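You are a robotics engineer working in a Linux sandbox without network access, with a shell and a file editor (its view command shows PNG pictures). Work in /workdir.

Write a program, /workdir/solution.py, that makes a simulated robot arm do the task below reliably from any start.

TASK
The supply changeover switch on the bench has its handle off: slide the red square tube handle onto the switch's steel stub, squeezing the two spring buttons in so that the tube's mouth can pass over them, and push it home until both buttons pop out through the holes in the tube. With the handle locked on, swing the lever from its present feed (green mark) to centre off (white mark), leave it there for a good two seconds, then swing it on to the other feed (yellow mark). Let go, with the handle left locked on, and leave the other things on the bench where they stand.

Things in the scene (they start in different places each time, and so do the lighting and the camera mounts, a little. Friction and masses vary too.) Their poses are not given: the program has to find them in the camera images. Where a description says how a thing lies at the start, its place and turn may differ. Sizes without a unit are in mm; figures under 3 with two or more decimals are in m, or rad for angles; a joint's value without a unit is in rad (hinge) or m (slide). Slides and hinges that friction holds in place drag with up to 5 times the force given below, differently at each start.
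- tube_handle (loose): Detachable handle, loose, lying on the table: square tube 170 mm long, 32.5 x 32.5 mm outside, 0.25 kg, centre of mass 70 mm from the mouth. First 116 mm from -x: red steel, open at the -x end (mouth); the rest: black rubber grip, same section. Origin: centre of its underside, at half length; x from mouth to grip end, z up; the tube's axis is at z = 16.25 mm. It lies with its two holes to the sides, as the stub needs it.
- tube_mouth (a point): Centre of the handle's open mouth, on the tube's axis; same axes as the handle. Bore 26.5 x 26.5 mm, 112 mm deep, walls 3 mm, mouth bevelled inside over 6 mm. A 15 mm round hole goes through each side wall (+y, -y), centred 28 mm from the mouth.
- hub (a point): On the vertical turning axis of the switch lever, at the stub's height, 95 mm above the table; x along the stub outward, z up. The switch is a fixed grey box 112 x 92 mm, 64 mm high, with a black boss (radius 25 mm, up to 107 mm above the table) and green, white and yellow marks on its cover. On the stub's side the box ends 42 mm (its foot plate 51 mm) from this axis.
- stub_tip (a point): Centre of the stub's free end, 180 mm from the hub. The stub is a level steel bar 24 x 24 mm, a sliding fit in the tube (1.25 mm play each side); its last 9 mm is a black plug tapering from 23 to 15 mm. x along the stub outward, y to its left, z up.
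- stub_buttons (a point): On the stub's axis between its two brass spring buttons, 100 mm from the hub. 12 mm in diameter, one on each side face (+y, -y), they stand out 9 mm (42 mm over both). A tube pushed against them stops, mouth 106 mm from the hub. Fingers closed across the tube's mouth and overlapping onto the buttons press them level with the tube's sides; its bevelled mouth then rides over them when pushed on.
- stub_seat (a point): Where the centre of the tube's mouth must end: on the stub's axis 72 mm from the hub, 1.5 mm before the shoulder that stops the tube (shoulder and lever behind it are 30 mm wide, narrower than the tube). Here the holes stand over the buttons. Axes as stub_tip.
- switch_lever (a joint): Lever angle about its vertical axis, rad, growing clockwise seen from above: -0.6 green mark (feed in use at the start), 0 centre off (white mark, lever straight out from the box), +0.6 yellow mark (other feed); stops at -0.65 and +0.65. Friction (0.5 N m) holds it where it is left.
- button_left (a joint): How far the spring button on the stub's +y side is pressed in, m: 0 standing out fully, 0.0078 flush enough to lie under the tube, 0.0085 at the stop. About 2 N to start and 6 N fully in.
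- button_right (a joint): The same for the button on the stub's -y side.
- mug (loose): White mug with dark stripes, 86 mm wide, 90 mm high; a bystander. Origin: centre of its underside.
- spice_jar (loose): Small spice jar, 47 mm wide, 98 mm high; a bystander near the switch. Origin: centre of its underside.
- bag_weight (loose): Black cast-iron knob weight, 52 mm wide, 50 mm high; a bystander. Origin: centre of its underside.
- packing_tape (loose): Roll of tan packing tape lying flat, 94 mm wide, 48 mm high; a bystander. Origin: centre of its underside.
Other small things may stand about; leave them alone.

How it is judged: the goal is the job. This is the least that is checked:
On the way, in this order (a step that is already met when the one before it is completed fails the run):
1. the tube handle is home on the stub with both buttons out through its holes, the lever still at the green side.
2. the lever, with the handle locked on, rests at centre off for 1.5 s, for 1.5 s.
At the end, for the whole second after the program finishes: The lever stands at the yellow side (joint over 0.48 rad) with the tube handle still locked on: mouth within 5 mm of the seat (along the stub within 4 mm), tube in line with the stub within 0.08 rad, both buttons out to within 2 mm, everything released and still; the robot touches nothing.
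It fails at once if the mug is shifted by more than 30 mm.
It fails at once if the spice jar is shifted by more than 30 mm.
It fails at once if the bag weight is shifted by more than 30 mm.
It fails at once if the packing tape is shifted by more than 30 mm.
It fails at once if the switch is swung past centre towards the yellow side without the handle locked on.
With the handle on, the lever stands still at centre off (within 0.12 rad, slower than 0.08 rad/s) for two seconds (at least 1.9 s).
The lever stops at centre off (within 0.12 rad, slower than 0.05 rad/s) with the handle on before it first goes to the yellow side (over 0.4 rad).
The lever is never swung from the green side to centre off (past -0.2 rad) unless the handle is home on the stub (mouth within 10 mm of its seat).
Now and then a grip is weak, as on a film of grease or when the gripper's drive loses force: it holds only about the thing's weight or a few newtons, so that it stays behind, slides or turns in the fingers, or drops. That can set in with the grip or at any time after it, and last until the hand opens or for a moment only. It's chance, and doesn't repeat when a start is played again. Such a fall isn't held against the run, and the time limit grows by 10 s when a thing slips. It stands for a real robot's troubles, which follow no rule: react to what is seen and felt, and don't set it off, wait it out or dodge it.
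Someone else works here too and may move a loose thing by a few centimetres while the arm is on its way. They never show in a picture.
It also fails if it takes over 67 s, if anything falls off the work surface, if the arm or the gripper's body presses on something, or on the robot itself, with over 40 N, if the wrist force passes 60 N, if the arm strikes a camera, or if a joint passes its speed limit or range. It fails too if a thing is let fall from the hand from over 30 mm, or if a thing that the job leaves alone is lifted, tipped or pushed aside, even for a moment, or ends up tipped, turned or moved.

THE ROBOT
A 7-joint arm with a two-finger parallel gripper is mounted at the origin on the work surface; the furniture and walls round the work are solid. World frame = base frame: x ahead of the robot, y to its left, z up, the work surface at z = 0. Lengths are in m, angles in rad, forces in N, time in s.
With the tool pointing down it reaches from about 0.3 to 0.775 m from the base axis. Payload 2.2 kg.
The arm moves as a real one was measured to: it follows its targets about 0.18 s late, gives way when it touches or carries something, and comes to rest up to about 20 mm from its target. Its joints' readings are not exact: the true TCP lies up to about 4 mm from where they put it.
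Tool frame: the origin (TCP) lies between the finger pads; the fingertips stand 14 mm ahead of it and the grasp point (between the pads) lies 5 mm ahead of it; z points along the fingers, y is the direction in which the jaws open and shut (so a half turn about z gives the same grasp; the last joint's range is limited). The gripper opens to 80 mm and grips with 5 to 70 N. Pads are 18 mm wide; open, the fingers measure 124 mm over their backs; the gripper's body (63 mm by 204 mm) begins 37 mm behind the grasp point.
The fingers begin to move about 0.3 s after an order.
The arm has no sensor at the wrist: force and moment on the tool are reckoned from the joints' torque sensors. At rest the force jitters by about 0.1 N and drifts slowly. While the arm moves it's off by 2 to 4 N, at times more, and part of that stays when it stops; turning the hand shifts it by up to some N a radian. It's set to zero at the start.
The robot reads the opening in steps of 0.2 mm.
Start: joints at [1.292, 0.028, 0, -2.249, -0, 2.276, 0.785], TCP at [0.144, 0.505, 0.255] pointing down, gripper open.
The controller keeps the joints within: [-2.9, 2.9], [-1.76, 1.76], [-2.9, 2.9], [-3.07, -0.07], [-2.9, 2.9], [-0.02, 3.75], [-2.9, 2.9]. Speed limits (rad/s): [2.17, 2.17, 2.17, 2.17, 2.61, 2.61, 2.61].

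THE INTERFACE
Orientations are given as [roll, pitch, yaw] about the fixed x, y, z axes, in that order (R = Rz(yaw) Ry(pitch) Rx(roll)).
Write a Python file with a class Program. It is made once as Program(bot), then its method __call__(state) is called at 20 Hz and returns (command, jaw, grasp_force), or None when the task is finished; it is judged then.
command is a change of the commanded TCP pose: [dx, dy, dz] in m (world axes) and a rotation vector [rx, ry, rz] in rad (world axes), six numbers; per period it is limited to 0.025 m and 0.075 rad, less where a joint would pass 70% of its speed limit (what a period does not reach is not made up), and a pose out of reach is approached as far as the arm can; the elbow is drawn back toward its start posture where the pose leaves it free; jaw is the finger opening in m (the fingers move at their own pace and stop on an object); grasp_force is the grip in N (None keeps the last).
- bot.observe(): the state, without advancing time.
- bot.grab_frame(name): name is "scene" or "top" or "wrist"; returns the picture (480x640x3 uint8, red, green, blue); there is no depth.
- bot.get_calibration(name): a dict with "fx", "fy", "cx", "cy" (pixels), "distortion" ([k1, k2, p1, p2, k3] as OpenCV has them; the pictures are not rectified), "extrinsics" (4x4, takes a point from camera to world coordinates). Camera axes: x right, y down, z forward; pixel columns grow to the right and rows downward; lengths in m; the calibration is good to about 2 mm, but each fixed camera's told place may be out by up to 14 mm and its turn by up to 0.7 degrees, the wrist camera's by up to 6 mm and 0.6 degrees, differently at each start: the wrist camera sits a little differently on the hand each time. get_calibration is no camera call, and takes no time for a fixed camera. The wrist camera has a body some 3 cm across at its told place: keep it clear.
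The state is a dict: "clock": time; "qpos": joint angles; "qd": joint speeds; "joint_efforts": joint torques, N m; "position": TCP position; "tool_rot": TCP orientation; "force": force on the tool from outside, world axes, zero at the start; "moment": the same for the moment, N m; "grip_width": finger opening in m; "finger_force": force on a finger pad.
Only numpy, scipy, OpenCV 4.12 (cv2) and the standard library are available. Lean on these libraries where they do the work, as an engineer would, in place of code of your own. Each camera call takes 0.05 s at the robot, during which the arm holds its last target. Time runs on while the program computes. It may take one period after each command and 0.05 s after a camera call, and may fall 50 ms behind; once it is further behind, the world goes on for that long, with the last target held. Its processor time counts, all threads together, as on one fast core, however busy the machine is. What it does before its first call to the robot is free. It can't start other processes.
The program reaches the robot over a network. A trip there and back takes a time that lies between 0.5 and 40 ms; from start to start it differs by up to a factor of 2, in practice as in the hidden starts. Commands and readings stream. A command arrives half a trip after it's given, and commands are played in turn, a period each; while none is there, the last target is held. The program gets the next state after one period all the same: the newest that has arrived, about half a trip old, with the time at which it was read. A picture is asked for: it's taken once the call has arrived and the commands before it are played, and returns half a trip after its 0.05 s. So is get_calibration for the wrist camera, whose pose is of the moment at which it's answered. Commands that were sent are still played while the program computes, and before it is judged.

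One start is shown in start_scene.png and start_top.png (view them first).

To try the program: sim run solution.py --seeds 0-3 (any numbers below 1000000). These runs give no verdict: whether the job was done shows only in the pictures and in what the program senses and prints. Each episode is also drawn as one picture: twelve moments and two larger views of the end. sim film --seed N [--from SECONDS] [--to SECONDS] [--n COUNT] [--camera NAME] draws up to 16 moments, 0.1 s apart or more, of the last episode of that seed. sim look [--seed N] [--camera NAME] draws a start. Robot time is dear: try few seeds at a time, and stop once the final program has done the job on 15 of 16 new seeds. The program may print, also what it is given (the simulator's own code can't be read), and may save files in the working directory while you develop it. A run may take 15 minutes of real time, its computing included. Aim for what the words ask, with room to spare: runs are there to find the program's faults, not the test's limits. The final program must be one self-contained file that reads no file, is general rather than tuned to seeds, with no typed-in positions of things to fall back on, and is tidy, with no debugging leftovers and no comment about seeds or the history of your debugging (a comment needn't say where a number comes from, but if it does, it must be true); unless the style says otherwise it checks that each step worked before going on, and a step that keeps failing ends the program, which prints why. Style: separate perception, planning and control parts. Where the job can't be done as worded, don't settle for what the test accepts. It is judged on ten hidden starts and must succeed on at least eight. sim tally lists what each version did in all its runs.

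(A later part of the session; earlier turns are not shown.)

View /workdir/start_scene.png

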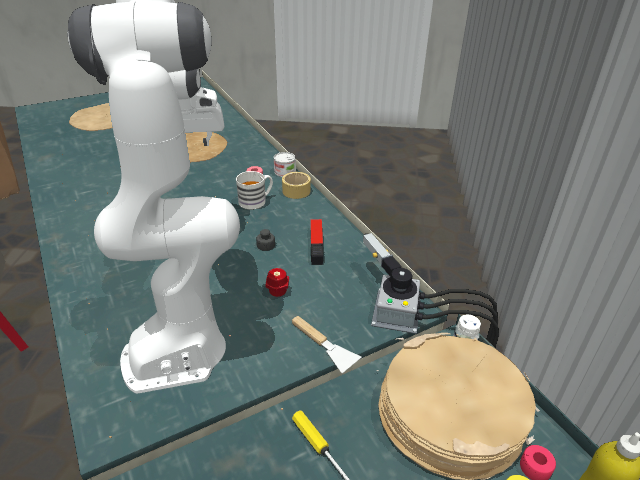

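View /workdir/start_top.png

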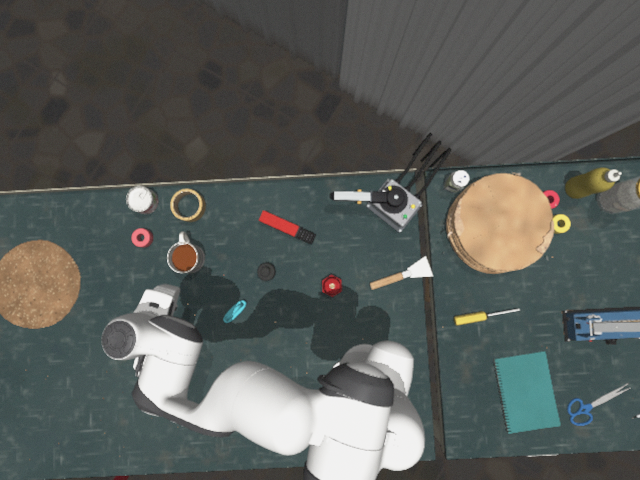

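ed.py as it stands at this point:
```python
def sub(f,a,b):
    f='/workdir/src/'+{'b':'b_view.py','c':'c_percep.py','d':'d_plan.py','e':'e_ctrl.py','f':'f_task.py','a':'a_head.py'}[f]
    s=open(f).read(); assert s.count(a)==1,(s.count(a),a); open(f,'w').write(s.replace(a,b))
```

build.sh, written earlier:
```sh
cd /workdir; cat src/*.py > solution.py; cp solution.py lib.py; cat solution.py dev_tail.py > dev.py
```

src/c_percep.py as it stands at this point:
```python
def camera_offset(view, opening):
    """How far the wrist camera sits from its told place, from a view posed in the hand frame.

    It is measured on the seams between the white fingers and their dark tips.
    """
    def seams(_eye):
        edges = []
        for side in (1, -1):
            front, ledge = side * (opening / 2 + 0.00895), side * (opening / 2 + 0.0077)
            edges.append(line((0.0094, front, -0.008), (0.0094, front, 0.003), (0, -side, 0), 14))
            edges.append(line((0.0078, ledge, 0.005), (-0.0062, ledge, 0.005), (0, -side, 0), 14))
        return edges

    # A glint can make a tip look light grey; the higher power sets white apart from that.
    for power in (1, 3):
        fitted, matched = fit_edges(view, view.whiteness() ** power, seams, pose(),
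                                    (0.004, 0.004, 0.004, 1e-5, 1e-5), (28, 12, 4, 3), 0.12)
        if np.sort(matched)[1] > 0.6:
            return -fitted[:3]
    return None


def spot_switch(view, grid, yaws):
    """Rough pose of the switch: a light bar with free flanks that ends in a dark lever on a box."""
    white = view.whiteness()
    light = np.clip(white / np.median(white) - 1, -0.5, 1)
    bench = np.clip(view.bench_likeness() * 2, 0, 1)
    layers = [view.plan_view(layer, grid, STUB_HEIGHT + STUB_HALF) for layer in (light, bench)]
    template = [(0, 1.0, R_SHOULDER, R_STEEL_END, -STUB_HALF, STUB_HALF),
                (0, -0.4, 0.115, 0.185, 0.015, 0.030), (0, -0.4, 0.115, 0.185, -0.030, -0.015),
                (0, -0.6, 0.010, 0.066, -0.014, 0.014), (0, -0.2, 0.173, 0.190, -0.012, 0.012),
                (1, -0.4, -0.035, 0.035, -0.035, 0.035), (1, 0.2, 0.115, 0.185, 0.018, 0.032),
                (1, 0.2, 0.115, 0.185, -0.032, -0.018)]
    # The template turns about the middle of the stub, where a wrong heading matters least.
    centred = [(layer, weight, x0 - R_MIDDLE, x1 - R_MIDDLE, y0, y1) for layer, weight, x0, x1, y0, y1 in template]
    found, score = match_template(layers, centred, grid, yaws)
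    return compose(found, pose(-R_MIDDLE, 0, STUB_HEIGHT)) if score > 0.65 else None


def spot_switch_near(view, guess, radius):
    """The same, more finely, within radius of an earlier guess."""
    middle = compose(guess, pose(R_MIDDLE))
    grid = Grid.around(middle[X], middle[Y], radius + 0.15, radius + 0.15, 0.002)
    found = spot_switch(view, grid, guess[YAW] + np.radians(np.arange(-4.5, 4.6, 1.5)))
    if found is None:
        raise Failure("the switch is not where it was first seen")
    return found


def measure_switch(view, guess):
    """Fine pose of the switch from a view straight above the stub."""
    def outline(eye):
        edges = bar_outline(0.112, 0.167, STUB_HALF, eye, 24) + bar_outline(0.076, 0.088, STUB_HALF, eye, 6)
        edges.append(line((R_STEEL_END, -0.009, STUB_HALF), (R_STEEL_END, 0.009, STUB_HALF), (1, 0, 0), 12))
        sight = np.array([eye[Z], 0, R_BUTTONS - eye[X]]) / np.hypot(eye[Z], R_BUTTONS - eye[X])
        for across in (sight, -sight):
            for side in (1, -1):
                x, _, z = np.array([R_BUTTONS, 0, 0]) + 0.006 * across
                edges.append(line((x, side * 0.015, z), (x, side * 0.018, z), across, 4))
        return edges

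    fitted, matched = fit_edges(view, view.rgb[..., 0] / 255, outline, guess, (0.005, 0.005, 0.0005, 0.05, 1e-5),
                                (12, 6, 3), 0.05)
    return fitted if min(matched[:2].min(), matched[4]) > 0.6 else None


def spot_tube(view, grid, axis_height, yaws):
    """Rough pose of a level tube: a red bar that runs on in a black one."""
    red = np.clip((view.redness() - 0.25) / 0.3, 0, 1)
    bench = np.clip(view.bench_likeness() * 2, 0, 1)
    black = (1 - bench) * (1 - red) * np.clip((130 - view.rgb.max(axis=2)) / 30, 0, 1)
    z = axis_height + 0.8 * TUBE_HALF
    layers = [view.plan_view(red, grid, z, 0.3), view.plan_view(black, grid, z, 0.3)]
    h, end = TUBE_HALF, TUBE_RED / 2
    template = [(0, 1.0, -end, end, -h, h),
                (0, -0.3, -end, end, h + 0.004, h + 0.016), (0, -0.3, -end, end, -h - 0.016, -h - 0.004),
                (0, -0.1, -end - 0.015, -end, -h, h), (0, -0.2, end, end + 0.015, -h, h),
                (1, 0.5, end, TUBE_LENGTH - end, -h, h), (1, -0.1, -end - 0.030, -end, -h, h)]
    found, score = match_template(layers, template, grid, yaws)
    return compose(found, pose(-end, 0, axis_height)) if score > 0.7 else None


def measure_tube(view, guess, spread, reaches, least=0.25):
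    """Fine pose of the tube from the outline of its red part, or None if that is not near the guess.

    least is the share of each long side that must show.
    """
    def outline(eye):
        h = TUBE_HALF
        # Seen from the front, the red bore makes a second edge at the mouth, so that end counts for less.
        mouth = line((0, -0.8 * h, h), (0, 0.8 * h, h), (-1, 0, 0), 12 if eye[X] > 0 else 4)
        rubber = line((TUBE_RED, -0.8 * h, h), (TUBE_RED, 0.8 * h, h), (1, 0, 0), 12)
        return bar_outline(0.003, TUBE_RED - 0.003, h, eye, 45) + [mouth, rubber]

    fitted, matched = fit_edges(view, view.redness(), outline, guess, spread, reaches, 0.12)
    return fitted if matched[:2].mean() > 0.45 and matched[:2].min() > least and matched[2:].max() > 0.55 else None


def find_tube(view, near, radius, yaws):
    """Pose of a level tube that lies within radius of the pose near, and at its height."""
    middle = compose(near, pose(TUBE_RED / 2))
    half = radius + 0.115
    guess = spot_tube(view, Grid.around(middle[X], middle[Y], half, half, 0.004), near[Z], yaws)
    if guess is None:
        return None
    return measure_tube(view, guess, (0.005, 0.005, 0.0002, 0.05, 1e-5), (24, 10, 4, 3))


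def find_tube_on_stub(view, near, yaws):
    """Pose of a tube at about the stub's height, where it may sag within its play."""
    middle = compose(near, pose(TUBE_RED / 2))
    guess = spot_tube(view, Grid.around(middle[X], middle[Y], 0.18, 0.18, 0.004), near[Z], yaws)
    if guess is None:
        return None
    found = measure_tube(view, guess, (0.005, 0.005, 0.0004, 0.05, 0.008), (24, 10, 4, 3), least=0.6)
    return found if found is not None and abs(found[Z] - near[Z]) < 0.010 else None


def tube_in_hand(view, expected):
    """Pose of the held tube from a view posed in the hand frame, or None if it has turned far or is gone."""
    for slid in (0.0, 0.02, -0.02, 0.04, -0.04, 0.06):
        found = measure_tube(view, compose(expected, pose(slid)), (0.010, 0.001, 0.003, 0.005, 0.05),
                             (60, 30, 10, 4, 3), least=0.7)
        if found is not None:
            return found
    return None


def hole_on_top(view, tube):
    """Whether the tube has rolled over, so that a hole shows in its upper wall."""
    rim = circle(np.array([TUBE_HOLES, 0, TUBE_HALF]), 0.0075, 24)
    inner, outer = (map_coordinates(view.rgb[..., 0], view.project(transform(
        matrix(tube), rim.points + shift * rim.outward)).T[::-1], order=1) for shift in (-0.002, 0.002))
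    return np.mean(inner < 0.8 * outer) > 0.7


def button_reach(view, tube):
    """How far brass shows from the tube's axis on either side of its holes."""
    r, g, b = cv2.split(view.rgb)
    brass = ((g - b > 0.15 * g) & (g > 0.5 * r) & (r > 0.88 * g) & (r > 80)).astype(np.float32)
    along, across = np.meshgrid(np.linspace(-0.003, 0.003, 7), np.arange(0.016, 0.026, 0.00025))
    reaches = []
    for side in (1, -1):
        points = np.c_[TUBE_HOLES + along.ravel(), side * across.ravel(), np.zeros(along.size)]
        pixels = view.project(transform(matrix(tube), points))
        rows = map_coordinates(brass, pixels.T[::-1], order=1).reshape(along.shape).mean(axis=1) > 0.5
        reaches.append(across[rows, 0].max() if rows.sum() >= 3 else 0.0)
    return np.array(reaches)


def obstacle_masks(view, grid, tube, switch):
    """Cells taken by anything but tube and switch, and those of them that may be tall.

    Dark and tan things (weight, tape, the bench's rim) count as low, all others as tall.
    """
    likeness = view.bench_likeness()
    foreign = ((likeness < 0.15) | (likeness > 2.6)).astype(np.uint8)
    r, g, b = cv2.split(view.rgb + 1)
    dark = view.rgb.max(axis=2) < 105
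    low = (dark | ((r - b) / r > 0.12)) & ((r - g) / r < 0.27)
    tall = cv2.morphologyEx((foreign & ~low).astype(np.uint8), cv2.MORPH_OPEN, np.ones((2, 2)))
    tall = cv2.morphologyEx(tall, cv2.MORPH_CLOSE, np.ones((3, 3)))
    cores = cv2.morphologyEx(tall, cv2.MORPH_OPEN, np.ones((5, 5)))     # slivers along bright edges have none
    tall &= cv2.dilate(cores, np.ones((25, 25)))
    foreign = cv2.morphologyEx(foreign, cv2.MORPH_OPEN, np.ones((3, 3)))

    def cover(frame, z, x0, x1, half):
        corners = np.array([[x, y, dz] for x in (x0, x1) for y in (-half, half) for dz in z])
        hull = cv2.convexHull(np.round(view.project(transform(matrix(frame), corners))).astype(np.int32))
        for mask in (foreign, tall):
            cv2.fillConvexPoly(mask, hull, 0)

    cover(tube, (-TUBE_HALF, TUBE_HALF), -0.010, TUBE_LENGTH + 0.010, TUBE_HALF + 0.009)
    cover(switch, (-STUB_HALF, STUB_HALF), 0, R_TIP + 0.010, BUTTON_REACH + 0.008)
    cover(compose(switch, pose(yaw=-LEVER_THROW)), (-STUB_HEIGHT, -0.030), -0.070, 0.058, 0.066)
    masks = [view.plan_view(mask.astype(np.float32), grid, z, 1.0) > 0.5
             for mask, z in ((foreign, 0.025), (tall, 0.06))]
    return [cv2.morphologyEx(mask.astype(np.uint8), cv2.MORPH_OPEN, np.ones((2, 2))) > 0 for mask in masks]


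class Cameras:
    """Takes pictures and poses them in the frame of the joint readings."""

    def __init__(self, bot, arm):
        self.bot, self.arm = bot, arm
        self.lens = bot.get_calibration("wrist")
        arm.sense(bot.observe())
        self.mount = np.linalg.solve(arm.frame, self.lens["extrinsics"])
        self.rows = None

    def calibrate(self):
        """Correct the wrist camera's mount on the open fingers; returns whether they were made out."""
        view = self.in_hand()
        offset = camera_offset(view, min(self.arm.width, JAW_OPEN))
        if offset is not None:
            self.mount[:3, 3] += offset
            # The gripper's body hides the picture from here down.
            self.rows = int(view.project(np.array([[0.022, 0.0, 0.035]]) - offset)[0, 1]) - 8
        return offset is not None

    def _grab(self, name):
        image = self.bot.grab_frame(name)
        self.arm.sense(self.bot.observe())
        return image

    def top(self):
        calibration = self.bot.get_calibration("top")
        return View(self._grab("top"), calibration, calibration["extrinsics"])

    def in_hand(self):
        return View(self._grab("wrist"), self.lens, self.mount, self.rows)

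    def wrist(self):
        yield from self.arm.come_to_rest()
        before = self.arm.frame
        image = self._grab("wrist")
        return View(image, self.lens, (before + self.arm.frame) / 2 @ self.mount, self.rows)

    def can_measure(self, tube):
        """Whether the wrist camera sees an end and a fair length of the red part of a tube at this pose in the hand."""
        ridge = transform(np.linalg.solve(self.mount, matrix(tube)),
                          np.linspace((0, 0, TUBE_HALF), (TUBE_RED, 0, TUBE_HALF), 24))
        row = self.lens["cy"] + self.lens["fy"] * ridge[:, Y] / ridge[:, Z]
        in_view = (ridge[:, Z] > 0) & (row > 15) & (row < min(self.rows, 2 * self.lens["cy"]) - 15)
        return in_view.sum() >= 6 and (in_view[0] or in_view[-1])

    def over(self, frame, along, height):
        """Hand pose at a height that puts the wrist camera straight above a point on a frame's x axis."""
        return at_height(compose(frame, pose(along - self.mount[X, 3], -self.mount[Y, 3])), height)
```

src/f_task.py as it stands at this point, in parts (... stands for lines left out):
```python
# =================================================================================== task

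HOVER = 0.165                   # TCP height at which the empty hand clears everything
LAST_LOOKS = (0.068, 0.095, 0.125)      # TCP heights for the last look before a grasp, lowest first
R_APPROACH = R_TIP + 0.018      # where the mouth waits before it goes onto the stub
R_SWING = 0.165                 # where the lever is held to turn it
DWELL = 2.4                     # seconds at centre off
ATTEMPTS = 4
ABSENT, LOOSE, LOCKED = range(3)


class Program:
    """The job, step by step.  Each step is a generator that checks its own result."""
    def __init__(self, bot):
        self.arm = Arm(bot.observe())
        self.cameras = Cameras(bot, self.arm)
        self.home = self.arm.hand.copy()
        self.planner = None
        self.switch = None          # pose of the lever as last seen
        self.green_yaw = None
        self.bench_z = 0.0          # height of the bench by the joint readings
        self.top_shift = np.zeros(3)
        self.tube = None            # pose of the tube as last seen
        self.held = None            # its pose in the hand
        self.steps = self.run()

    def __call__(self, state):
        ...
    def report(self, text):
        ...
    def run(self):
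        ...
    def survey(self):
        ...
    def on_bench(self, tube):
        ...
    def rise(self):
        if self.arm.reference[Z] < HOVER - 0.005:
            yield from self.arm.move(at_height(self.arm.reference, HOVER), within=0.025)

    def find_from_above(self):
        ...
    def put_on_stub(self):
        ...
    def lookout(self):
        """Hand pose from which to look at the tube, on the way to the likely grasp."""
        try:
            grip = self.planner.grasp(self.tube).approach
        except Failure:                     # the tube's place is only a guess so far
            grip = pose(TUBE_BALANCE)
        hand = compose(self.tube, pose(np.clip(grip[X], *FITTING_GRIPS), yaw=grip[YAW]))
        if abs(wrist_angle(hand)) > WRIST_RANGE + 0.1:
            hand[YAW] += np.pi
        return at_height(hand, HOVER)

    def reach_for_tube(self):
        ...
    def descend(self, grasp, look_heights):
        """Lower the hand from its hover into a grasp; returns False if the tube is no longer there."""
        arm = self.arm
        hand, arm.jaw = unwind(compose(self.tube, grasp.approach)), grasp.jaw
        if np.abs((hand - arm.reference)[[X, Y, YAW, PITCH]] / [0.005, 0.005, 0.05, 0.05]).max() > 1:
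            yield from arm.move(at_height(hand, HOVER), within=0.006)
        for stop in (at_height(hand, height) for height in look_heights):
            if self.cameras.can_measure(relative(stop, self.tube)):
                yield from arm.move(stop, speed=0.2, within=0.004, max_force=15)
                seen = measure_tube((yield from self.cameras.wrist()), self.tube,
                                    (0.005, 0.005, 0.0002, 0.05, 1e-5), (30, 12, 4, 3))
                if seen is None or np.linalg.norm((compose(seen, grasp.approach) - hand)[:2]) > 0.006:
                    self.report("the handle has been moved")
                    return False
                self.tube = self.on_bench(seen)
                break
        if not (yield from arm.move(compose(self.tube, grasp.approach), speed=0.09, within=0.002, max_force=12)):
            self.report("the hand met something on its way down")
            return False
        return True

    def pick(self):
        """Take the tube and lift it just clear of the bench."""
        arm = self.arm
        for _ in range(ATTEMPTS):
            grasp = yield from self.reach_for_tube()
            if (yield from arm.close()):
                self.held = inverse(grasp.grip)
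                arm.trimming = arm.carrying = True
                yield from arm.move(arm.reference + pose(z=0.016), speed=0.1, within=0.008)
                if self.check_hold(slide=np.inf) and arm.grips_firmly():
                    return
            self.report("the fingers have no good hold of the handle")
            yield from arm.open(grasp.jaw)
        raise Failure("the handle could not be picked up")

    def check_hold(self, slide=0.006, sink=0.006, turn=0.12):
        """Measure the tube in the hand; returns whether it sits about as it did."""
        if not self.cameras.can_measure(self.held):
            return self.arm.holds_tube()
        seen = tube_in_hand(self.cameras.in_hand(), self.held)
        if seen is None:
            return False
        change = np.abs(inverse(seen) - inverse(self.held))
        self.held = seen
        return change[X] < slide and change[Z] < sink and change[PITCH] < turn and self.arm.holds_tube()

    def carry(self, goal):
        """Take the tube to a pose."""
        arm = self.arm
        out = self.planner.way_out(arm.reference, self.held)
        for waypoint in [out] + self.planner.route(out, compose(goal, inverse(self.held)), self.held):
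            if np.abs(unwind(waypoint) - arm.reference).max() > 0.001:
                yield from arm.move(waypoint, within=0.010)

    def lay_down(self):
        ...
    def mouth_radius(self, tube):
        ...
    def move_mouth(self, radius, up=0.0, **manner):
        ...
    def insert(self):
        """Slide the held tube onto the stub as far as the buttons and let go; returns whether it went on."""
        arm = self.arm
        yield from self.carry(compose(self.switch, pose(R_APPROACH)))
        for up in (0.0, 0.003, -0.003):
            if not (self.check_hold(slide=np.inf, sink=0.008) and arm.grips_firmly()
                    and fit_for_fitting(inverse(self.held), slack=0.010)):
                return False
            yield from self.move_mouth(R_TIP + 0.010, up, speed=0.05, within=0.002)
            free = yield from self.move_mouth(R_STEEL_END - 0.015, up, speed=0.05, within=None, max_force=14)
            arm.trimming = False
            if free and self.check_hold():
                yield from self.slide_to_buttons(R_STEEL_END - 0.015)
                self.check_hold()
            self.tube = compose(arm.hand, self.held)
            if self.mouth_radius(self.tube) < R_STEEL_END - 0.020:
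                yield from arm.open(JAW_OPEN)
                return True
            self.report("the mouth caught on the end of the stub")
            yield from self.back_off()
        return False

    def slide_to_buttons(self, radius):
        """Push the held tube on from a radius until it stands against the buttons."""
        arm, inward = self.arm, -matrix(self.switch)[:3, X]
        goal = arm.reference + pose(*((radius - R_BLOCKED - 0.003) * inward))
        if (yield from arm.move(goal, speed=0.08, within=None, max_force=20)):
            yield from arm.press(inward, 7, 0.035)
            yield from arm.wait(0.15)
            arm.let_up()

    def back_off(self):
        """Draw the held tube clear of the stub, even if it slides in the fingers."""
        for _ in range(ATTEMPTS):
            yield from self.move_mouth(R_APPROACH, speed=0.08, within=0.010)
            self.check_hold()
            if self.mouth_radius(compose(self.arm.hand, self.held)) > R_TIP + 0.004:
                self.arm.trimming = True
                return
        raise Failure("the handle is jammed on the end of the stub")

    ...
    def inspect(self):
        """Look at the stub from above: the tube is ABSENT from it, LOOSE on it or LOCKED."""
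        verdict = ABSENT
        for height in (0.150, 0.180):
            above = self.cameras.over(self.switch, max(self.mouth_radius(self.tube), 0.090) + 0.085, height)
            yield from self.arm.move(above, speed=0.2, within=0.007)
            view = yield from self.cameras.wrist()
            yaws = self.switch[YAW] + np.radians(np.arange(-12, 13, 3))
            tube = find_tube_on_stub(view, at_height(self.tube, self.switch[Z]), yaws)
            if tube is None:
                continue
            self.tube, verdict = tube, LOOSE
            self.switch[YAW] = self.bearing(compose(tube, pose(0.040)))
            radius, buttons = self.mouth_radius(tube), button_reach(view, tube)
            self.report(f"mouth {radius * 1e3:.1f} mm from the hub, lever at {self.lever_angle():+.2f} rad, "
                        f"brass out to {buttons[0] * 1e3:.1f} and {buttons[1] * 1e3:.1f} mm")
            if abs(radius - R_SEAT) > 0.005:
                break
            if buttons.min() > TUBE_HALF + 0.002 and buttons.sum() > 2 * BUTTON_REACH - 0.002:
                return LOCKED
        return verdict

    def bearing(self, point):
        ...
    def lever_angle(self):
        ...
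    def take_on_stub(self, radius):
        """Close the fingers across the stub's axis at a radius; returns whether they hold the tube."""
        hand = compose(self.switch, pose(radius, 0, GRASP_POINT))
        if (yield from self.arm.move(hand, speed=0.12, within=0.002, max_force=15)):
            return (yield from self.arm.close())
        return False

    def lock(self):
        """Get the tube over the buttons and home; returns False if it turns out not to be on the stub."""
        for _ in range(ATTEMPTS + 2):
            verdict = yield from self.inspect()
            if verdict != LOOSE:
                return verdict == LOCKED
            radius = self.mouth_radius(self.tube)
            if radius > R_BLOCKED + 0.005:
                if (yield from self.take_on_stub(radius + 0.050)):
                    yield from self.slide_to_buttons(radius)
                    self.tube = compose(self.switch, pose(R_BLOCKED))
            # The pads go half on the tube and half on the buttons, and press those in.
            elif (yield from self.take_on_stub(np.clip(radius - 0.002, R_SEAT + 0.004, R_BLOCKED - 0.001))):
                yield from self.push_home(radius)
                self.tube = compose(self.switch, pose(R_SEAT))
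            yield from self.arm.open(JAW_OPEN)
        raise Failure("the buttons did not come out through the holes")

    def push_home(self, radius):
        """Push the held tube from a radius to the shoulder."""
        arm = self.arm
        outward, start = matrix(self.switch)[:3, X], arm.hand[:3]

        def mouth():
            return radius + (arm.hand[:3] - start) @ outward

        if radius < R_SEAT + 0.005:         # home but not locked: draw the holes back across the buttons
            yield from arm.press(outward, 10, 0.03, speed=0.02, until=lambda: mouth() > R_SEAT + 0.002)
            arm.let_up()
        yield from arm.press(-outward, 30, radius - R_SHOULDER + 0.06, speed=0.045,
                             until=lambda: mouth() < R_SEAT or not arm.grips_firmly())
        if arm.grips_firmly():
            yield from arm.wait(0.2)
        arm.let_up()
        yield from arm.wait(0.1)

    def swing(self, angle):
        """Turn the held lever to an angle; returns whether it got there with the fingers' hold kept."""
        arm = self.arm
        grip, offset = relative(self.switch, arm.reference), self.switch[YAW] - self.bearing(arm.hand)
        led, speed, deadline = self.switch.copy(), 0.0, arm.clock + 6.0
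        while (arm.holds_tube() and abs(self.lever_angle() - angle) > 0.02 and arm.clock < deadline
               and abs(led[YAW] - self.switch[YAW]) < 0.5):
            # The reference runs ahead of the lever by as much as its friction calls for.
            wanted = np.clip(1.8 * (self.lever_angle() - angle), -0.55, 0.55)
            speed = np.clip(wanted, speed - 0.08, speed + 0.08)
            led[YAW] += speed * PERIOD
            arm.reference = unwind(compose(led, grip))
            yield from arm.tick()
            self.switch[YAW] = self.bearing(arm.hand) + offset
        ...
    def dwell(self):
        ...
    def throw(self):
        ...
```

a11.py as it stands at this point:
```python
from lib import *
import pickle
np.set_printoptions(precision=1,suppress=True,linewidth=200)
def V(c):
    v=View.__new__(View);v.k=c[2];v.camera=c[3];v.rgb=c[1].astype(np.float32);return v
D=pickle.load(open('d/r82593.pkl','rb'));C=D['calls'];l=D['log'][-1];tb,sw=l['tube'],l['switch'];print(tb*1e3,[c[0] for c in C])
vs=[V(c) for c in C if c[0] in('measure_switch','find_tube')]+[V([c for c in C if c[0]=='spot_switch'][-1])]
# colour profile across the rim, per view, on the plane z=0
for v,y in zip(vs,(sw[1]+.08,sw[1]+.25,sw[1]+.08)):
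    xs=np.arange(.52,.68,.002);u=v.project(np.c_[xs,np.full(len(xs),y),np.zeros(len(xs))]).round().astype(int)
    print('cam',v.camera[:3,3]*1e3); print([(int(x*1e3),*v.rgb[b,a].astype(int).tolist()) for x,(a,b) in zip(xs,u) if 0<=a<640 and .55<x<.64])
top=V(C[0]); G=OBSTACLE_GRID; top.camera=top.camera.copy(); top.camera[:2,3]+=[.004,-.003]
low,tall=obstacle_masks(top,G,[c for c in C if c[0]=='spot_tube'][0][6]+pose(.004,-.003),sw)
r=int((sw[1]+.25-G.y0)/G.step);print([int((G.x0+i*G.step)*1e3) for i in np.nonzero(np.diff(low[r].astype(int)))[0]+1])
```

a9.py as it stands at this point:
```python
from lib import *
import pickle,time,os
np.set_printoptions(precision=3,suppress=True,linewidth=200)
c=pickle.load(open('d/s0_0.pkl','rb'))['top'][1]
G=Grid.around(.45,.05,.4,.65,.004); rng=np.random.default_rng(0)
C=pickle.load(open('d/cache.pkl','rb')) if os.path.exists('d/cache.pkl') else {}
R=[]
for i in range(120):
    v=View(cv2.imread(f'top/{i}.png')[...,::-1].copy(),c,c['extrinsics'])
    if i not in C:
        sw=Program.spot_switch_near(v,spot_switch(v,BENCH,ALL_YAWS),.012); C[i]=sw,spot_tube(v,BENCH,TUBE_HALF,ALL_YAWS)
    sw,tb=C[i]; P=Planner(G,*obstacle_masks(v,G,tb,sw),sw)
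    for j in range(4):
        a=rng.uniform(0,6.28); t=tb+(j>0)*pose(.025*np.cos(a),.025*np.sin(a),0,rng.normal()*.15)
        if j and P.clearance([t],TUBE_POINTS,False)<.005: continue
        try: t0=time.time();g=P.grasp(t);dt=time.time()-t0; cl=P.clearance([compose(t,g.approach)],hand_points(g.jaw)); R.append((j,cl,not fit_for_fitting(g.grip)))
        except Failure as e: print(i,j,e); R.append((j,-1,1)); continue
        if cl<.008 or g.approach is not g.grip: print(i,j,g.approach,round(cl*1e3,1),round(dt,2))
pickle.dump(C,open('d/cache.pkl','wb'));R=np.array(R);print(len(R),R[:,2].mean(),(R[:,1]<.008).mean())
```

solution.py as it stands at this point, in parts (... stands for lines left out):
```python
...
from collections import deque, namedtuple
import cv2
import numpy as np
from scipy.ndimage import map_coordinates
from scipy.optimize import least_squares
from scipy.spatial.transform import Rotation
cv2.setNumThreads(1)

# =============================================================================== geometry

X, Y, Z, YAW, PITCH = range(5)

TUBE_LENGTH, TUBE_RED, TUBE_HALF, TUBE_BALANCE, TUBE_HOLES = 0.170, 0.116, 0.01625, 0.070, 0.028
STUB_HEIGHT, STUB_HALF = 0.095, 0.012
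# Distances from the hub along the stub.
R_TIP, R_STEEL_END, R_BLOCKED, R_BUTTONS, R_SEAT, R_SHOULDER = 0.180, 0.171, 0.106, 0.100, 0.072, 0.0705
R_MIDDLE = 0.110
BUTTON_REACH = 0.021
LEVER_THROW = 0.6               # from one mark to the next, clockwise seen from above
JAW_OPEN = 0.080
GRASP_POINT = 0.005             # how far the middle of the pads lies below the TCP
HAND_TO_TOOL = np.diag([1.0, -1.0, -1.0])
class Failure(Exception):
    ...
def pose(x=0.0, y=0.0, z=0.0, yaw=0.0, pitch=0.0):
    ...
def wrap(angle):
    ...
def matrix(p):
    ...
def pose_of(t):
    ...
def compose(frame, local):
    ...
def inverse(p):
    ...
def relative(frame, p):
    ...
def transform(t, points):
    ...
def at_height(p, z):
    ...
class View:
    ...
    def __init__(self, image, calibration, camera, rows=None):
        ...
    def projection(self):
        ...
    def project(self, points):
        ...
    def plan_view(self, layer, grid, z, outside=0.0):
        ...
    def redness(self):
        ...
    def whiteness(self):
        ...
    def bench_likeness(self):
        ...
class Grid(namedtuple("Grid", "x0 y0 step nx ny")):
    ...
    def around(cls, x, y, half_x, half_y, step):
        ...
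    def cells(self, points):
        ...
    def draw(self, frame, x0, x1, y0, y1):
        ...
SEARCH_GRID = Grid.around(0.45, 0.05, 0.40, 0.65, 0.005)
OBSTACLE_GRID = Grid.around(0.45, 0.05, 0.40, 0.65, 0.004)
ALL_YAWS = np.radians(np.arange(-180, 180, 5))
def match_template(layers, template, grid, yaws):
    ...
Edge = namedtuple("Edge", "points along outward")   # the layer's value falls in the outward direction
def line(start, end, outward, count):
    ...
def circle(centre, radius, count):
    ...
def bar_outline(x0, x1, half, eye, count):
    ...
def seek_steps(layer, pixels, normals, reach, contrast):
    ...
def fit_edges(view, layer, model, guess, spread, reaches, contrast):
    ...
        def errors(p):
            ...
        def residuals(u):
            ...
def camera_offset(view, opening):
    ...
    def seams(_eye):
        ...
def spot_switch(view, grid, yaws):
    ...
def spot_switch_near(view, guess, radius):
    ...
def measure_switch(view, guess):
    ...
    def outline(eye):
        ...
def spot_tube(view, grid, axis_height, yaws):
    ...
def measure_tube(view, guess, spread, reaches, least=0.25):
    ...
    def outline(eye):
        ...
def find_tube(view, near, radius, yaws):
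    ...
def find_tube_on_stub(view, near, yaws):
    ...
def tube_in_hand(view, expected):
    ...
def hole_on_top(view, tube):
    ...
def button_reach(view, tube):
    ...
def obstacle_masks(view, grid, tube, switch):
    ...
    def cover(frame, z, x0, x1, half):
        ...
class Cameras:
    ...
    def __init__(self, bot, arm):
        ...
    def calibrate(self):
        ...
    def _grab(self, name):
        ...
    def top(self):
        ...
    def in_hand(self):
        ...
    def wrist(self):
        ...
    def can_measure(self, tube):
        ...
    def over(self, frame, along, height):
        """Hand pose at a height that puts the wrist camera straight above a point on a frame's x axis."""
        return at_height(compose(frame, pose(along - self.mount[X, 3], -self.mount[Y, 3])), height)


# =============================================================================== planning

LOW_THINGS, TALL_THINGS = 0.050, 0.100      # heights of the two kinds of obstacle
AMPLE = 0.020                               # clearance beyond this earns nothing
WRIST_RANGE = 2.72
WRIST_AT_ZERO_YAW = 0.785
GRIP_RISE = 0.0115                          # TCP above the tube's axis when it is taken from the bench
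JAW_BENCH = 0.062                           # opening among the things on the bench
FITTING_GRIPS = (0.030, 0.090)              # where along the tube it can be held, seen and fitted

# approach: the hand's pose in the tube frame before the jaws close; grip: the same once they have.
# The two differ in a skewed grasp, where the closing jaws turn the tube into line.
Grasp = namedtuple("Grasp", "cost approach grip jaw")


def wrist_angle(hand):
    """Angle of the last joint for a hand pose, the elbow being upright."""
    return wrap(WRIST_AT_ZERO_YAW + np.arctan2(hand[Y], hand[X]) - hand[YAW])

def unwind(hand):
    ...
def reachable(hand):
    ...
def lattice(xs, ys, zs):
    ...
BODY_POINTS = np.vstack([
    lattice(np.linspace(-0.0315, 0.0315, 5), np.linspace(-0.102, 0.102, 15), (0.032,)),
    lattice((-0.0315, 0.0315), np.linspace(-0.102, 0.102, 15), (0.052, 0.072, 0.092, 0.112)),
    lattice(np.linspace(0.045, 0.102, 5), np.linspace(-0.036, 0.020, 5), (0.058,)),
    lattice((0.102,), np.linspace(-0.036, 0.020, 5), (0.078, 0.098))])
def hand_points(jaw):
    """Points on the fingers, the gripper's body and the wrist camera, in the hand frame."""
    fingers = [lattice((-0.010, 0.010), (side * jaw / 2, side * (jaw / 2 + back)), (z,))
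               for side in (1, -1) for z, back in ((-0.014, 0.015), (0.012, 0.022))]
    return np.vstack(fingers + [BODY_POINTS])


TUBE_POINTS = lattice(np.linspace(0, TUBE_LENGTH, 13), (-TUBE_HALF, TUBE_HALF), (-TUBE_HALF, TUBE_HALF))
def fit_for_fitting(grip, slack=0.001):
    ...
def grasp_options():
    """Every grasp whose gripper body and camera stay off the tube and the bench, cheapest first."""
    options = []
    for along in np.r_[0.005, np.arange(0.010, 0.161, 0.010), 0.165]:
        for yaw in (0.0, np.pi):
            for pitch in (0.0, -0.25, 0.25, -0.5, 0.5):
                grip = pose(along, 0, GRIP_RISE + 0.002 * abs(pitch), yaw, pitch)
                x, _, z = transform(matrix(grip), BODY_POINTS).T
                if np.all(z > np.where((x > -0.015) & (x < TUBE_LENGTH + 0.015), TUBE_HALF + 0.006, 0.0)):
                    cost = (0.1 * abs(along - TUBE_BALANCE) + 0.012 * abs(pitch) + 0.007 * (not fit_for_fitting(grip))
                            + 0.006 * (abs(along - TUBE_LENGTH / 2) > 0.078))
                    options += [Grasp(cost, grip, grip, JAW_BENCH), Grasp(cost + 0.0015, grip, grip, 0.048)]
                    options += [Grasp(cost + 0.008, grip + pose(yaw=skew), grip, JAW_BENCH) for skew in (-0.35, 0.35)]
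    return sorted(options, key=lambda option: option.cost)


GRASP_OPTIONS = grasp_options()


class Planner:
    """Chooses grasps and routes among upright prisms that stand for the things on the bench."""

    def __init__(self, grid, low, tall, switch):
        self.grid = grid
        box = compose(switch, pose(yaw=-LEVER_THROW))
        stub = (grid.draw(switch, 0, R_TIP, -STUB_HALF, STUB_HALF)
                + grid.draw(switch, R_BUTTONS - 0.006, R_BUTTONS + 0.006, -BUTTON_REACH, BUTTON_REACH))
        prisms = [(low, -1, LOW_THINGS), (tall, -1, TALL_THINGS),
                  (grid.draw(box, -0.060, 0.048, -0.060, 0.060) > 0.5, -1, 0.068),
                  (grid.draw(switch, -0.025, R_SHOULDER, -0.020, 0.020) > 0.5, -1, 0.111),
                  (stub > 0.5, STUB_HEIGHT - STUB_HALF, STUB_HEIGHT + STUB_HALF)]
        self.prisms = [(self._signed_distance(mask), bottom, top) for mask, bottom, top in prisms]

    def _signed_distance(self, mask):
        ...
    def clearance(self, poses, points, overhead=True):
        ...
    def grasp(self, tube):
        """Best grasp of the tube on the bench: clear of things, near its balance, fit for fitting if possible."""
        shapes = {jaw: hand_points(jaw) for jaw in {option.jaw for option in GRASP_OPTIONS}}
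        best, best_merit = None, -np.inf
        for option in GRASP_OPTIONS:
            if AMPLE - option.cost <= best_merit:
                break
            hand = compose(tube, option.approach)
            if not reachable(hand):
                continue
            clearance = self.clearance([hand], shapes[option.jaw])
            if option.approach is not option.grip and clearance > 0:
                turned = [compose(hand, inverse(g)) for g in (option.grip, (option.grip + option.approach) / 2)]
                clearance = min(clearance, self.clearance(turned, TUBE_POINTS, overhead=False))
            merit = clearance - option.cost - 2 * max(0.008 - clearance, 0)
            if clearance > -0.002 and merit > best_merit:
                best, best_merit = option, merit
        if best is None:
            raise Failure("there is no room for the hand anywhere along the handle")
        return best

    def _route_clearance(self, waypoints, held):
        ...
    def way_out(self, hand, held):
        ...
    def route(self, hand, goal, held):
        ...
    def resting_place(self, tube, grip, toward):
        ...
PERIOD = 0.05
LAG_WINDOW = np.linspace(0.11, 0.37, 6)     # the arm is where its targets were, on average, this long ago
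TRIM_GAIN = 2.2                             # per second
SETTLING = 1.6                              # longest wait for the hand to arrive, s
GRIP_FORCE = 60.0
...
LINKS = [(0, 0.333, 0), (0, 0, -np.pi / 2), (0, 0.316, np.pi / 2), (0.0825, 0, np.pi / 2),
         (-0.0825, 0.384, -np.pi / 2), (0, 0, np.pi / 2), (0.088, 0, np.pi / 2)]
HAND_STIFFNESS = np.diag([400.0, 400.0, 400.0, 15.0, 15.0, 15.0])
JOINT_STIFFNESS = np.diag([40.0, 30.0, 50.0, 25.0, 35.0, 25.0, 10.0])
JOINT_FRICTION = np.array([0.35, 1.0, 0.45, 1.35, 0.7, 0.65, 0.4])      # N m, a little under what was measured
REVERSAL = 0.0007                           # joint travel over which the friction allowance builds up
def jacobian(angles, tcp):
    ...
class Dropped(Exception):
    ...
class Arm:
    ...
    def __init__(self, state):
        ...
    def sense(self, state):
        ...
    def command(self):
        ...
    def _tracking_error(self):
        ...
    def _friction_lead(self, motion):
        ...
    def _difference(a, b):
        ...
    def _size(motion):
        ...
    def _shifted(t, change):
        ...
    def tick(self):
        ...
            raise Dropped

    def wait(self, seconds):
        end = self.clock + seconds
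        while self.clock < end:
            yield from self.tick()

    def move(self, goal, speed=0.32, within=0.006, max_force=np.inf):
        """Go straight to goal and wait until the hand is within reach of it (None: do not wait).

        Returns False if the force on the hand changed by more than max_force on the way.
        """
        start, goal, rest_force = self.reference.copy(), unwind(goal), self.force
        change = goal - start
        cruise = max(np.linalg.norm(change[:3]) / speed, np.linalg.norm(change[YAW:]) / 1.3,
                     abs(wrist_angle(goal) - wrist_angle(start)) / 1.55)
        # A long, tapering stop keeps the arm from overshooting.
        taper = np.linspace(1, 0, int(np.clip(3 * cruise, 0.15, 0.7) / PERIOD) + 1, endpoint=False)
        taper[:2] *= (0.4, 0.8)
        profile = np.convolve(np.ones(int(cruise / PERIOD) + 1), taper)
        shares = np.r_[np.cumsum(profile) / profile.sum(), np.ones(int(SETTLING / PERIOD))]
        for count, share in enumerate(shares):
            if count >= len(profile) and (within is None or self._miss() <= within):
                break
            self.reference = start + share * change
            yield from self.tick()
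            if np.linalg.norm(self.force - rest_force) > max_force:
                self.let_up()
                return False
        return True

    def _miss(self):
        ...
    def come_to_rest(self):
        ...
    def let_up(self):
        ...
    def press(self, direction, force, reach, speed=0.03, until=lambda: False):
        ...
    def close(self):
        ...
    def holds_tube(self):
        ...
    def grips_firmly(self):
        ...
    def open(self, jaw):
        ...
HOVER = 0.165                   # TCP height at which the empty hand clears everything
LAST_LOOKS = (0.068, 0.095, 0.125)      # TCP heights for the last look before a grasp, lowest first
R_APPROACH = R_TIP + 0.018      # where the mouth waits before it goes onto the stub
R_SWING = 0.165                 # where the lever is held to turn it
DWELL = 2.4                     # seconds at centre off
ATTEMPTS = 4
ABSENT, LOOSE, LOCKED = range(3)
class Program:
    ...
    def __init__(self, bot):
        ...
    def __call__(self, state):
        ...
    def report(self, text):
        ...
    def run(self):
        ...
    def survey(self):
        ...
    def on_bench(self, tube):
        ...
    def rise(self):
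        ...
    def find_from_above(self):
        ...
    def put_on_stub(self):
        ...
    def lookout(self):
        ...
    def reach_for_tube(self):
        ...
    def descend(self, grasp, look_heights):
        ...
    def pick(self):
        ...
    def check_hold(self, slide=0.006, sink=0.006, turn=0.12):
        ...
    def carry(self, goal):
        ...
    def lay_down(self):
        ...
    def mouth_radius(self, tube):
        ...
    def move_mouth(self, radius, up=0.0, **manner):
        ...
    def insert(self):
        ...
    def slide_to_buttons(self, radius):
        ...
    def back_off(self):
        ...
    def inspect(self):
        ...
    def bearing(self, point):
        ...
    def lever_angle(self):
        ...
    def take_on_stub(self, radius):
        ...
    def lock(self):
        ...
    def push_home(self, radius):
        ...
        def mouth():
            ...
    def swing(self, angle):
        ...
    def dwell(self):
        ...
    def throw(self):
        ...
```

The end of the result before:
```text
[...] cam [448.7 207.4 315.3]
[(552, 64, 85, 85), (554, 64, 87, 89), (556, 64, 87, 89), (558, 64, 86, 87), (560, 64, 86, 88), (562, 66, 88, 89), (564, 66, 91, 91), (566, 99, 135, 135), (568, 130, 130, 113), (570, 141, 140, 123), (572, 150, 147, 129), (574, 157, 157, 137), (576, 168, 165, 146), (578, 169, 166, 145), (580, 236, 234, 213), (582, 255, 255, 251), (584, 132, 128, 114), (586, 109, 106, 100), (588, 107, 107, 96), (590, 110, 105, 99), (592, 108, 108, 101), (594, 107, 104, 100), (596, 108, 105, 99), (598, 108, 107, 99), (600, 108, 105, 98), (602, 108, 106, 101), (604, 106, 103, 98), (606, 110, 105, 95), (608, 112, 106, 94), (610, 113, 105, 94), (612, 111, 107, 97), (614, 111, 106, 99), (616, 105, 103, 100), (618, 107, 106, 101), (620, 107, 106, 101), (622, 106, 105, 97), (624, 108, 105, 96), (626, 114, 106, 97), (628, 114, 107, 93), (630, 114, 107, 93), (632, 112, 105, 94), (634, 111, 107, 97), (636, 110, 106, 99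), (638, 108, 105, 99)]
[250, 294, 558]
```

```bash
cd /workdir; python3 - <<'E'
from ed import sub
# --- perception
sub('c','''        # Seen from the front, the red bore makes a second edge at the mouth, so that end counts for less.
        mouth = line((0, -0.8 * h, h), (0, 0.8 * h, h), (-1, 0, 0), 12 if eye[X] > 0 else 4)
''','''        if eye[X] > -0.22 * eye[Z]:
            mouth = line((0, -0.8 * h, h), (0, 0.8 * h, h), (-1, 0, 0), 12)
        else:       # looking into the mouth, the red ends where the floor of the bore meets the bare bevel
            mouth = line((TUBE_BEVEL, -0.5 * h, -TUBE_BORE), (TUBE_BEVEL, 0.5 * h, -TUBE_BORE), (-1, 0, 0), 8)
''')
sub('a','STUB_HEIGHT, STUB_HALF','TUBE_BORE, TUBE_BEVEL = 0.01325, 0.006      # half the bore\'s width; the bevel\'s depth\nSTUB_HEIGHT, STUB_HALF')
sub('c','''    """Cells taken by anything but tube and switch, and those of them that may be tall.

    Dark and tan things (weight, tape, the bench's rim) count as low, all others as tall.
''','''    """Cells off the bench, cells taken by things other than tube and switch, and those that may be tall.

    Dark and tan things (weight, tape) count as low, all others as tall.
''')
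s=open('src/c_percep.py').read()
a=s.index('    masks = [view.plan_view(mask');b=s.index('class Cameras')
s=s[:a]+'''    def cells(mask, z):
        return cv2.morphologyEx((view.plan_view(mask.astype(np.float32), grid, z, 1.0) > 0.5).astype(np.uint8),
                                cv2.MORPH_OPEN, np.ones((2, 2)))

    taken, across = cells(foreign, 0.025), 2 * int(0.075 / grid.step) + 1
    beyond = cv2.morphologyEx(taken, cv2.MORPH_OPEN, cv2.getStructuringElement(cv2.MORPH_ELLIPSE, (across, across)))
    return beyond > 0, taken > cv2.dilate(beyond, np.ones((5, 5))), cells(tall, 0.060) > 0


'''+s[b:]
open('src/c_percep.py','w').write(s)
# --- planning
sub('d','LOW_THINGS, TALL_THINGS = 0.050, 0.100      # heights of the two kinds of obstacle','RIM, LOW_THINGS, TALL_THINGS = 0.032, 0.050, 0.100      # heights of the kinds of obstacle')
sub('d','def __init__(self, grid, low, tall, switch)','def __init__(self, grid, beyond, low, tall, switch)')
sub('d','prisms = [(low, -1','prisms = [(beyond, -1, RIM), (low, -1')
sub('d','((-0.014, 0.015), (0.012, 0.022))','((-0.014, 0.014), (0.004, 0.017), (0.016, 0.022))')
sub('d','''# approach: the hand's pose in the tube frame before the jaws close; grip: the same once they have.
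# The two differ in a skewed grasp, where the closing jaws turn the tube into line.
Grasp = namedtuple("Grasp", "cost approach grip jaw")''','''Grasp = namedtuple("Grasp", "cost grip jaw")        # grip is the hand's pose in the tube frame''')
sub('d','''                    options += [Grasp(cost, grip, grip, JAW_BENCH), Grasp(cost + 0.0015, grip, grip, 0.048)]
                    options += [Grasp(cost + 0.008, grip + pose(yaw=skew), grip, JAW_BENCH) for skew in (-0.35, 0.35)]
''','''                    options += [Grasp(cost + extra, grip, jaw)
                                for jaw, extra in ((JAW_BENCH, 0.0), (0.048, 0.0015), (0.042, 0.004))]
''')
sub('d','compose(tube, option.approach)','compose(tube, option.grip)')
sub('d','''            if option.approach is not option.grip and clearance > 0:
                turned = [compose(hand, inverse(g)) for g in (option.grip, (option.grip + option.approach) / 2)]
                clearance = min(clearance, self.clearance(turned, TUBE_POINTS, overhead=False))
''','')
sub('d','JAW_BENCH = 0.062 ','JAW_BENCH = 0.060 ')
# --- control
sub('e','speed=0.32, within=0.006, max_force=np.inf):','speed=0.42, within=0.006, max_force=np.inf, stop=0.7):')
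sub('e','/ 1.3,','/ 1.4,');sub('e','/ 1.55)','/ 1.65)')
sub('e','np.clip(3 * cruise, 0.15, 0.7)','np.clip(3 * cruise, 0.15, stop)')
sub('e','''        Returns False if the force''','''        stop is the time taken to slow down.  Returns False if the force''')
# --- task
s=open('src/f_task.py').read().replace('grasp.approach','grasp.grip').replace('grasp(self.tube).approach','grasp(self.tube).grip')
a=s.index('    def pick(');b=s.index('    def check_hold')
s=s[:a]+'''    def pick(self):
        """Take the tube and lift it just clear of the bench."""
        arm = self.arm
        grasp = yield from self.reach_for_tube()
        for _ in range(ATTEMPTS + 2):
            if (yield from arm.close()) and arm.grips_firmly():
                self.held, arm.trimming = inverse(grasp.grip), True
                yield from arm.move(arm.reference + pose(z=0.016), speed=0.1, within=0.008)
                if arm.grips_firmly() and self.check_hold(slide=np.inf):
                    arm.carrying = True
                    return
            self.report("the fingers have no good hold of the handle")
            yield from arm.open(grasp.jaw)
            if not (yield from self.descend(grasp, LAST_LOOKS)):
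                grasp = yield from self.reach_for_tube()
        raise Failure("the handle could not be picked up")

'''+s[b:]
a=s.index('    def slide_to_buttons');b=s.index('    def back_off')
s=s[:a]+'''    def slide_to_buttons(self, radius):
        """Push the held tube on from a radius; returns whether it was felt to stop at the buttons."""
        arm, inward = self.arm, -matrix(self.switch)[:3, X]
        end = arm.reference + pose(*((radius - R_BLOCKED) * inward))
        if not (yield from arm.move(end - pose(*(0.003 * inward)), speed=0.09, within=None, max_force=20, stop=0.4)):
            return False
        yield from arm.press(inward, 7, 0.035)
        yield from arm.wait(0.15)
        arm.let_up()
        return arm.grips_firmly() and abs((arm.hand - end)[:3] @ inward) < 0.005

'''+s[b:]
a=s.index('    def lock(');b=s.index('    def swing')
s=s[:a]+'''    def lock(self):
        """Get the tube over the buttons and home; returns False if it turns out not to be on the stub."""
        for _ in range(2 * ATTEMPTS):
            if self.at_buttons:
                radius = R_BLOCKED
            else:
                verdict = yield from self.inspect()
                if verdict != LOOSE:
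                    return verdict == LOCKED
                radius = self.mouth_radius(self.tube)
            self.at_buttons = False
            if radius > R_BLOCKED + 0.005:
                if (yield from self.take_on_stub(radius + 0.035)):
                    self.at_buttons = yield from self.slide_to_buttons(radius)
                    self.tube = compose(self.switch, pose(R_BLOCKED))
            # The pads go half on the tube and half on the buttons, and press those in.
            elif (yield from self.take_on_stub(np.clip(radius - 0.0015, R_SEAT + 0.004, R_BLOCKED - 0.001))):
                travel = yield from self.push_home(radius)
                self.tube = compose(self.switch, pose(radius - travel))
                if not self.arm.grips_firmly():
                    self.report("the grip on the mouth gave way")
                    self.at_buttons = radius > R_BLOCKED - 0.002 and abs(travel) < 0.0015
            yield from self.arm.open(JAW_STUB if self.at_buttons else JAW_OPEN)
        raise Failure("the buttons did not come out through the holes")

    def push_home(self, radius):
        """Push the held tube from a radius to the shoulder; returns how far the hand went."""
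        arm = self.arm
        inward, start = -matrix(self.switch)[:3, X], arm.hand[:3]

        def travel():
            return (arm.hand[:3] - start) @ inward

        if radius < R_SEAT + 0.005:         # home but not locked: draw the holes back across the buttons
            yield from arm.press(-inward, 10, 0.03, speed=0.02, until=lambda: radius - travel() > R_SEAT + 0.002)
            arm.let_up()
        yield from arm.press(inward, 30, radius - R_SHOULDER + 0.06, speed=0.045,
                             until=lambda: radius - travel() < R_SEAT or not arm.grips_firmly())
        if arm.grips_firmly():
            yield from arm.wait(0.2)
        arm.let_up()
        yield from arm.wait(0.15)
        return travel()

'''+s[b:]
open('src/f_task.py','w').write(s)
sub('f','''            if free and self.check_hold():
                yield from self.slide_to_buttons(R_STEEL_END - 0.015)
                self.check_hold()
''','''            if free and self.check_hold():
                felt = yield from self.slide_to_buttons(R_STEEL_END - 0.015)
                self.at_buttons = self.check_hold(slide=0.003) and felt
''')
sub('f','''                yield from arm.open(JAW_OPEN)
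                return True''','''                yield from arm.open(JAW_STUB if self.at_buttons else JAW_OPEN)
                return True''')
sub('f','''        self.steps = self.run()''','''        self.at_buttons = False     # whether it is known to stand on the stub against the buttons
        self.steps = self.run()''')
sub('f','DWELL = 2.4','JAW_STUB = 0.058                # opening that passes the buttons\nDWELL = 2.4')
sub('f','yield from arm.move(waypoint, within=0.010)','yield from arm.move(waypoint, speed=0.3, within=0.010, stop=0.45)')
sub('f','at_height(self.arm.reference, HOVER), within=0.025)','at_height(self.arm.reference, HOVER), speed=0.3, within=0.025, stop=0.3)')
sub('f','speed=0.05, within=None, max_force=14)','speed=0.05, within=None, max_force=14,\n                                              stop=0.2)')
sub('f','''            yield from self.arm.move(above, speed=0.2, within=0.007)''','''            yield from self.arm.move(above, speed=0.2, within=0.007)''')
E
sh build.sh; sed -i 's/Program.spot_switch_near/spot_switch_near/; s/BENCH,/SEARCH_GRID,/g; s/g.approach is not g.grip/False/; s/g.approach/g.grip/g' a9.py; python3 a9.py; cat > a12.py <<'E'
import lib,pickle,glob
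from lib import *
np.set_printoptions(precision=1,suppress=True,linewidth=200)
for f in glob.glob('d/r*.pkl')+glob.glob('old/r*.pkl'):
  D=pickle.load(open(f,'rb'));prev=None
  for name,rgb,k,cam,a,kw,r in D.get('calls',[]):
    if name in('find_tube','measure_tube','tube_in_hand'):
        v=View.__new__(View);v.k=k;v.camera=cam;v.rgb=rgb.astype(np.float32);o=getattr(lib,name)(v,*a,**kw)
        if o is None: print(f,name,'None, was',r);continue
        eye=transform(np.linalg.inv(matrix(o)),cam[:3,3])
        if eye[0]<0: print(f,name,'eye',eye*1e3,'vs guess',relative(a[0],o)[:3]*1e3,'vs old',None if r is None else relative(r,o)[:3]*1e3)
D=pickle.load(open('d/r82593.pkl','rb'));C=D['calls'];l=D['log'][-1];tb,sw=l['tube'],l['switch']
v=View.__new__(View);c=C[0];v.k=c[2];v.camera=c[3].copy();v.rgb=c[1].astype(np.float32);v.camera[:2,3]+=[.004,-.003]
M=obstacle_masks(v,OBSTACLE_GRID,C[1][6]+pose(.004,-.003),sw);P=Planner(OBSTACLE_GRID,*M,sw);g=P.grasp(tb);print(g.grip*1e3,g.jaw,P.clearance([compose(tb,g.grip)],hand_points(g.jaw)))
cv2.imwrite('m.png',cv2.resize(np.rot90(np.dstack(M).astype(np.uint8)*255)[:,::-1],None,fx=3,fy=3,interpolation=0))
E
python3 a12.py
```

View /workdir/m.png

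```text
11 0 [0.01  0.    0.013 3.142 0.5  ] 7.7 0.03
11 3 [0.005 0.    0.012 3.142 0.25 ] 3.7 0.03
12 2 [0.03  0.    0.011 0.    0.   ] 7.8 0.02
21 0 [0.04  0.    0.011 0.    0.   ] 6.8 0.03
83 3 [0.15  0.    0.011 0.    0.   ] 2.8 0.03
86 0 [ 0.16   0.     0.012  0.    -0.25 ] 7.1 0.03
86 2 [0.15  0.    0.011 0.    0.   ] 0.1 0.03
92 3 there is no room for the hand anywhere along the handle
110 2 [ 0.16   0.     0.012  3.142 -0.25 ] -1.9 0.05
117 0 [0.15  0.    0.011 0.    0.   ] 6.6 0.06
117 3 [0.13  0.    0.011 0.    0.   ] 6.1 0.05
454 0.31938325991189426 0.024229074889867842
d/r11788.pkl find_tube eye [-18.8  27.  218.2] vs guess [-32.1  -8.6   0.4] vs old [-0.1  0.   0.1]
d/r11788.pkl measure_tube eye [-30.4  19.4 127.1] vs guess [-1.7 -1.7  0.5] vs old [ 0.2 -0.  -0.1]
d/r11788.pkl tube_in_hand eye [-31.4  15.2  87.9] vs guess [ 0.2 -0.1  0.3] vs old [4.8 0.  0.1]
d/r72352.pkl find_tube eye [-34.4  20.2 223.8] vs guess [-16.   -3.2   0.5] vs old [-0.  0.  0.]
d/r72352.pkl measure_tube eye [-69.7  22.2 129. ] vs guess [-0.1 -3.6  0.6] vs old [ 9.7 -0.  -0. ]
d/r72352.pkl find_tube eye [-47.4  20.9 225.5] vs guess [-0.  -0.5  0.6] vs old [-0.2  0.   0.1]
old/r99123.pkl measure_tube eye [ -0.2  20.  126.8] vs guess [-1.5 -2.6  0.7] vs old [-0. -0.  0.]
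[90.   0.  11.5  0.   0. ] 0.042 -0.0007747394847683609
```

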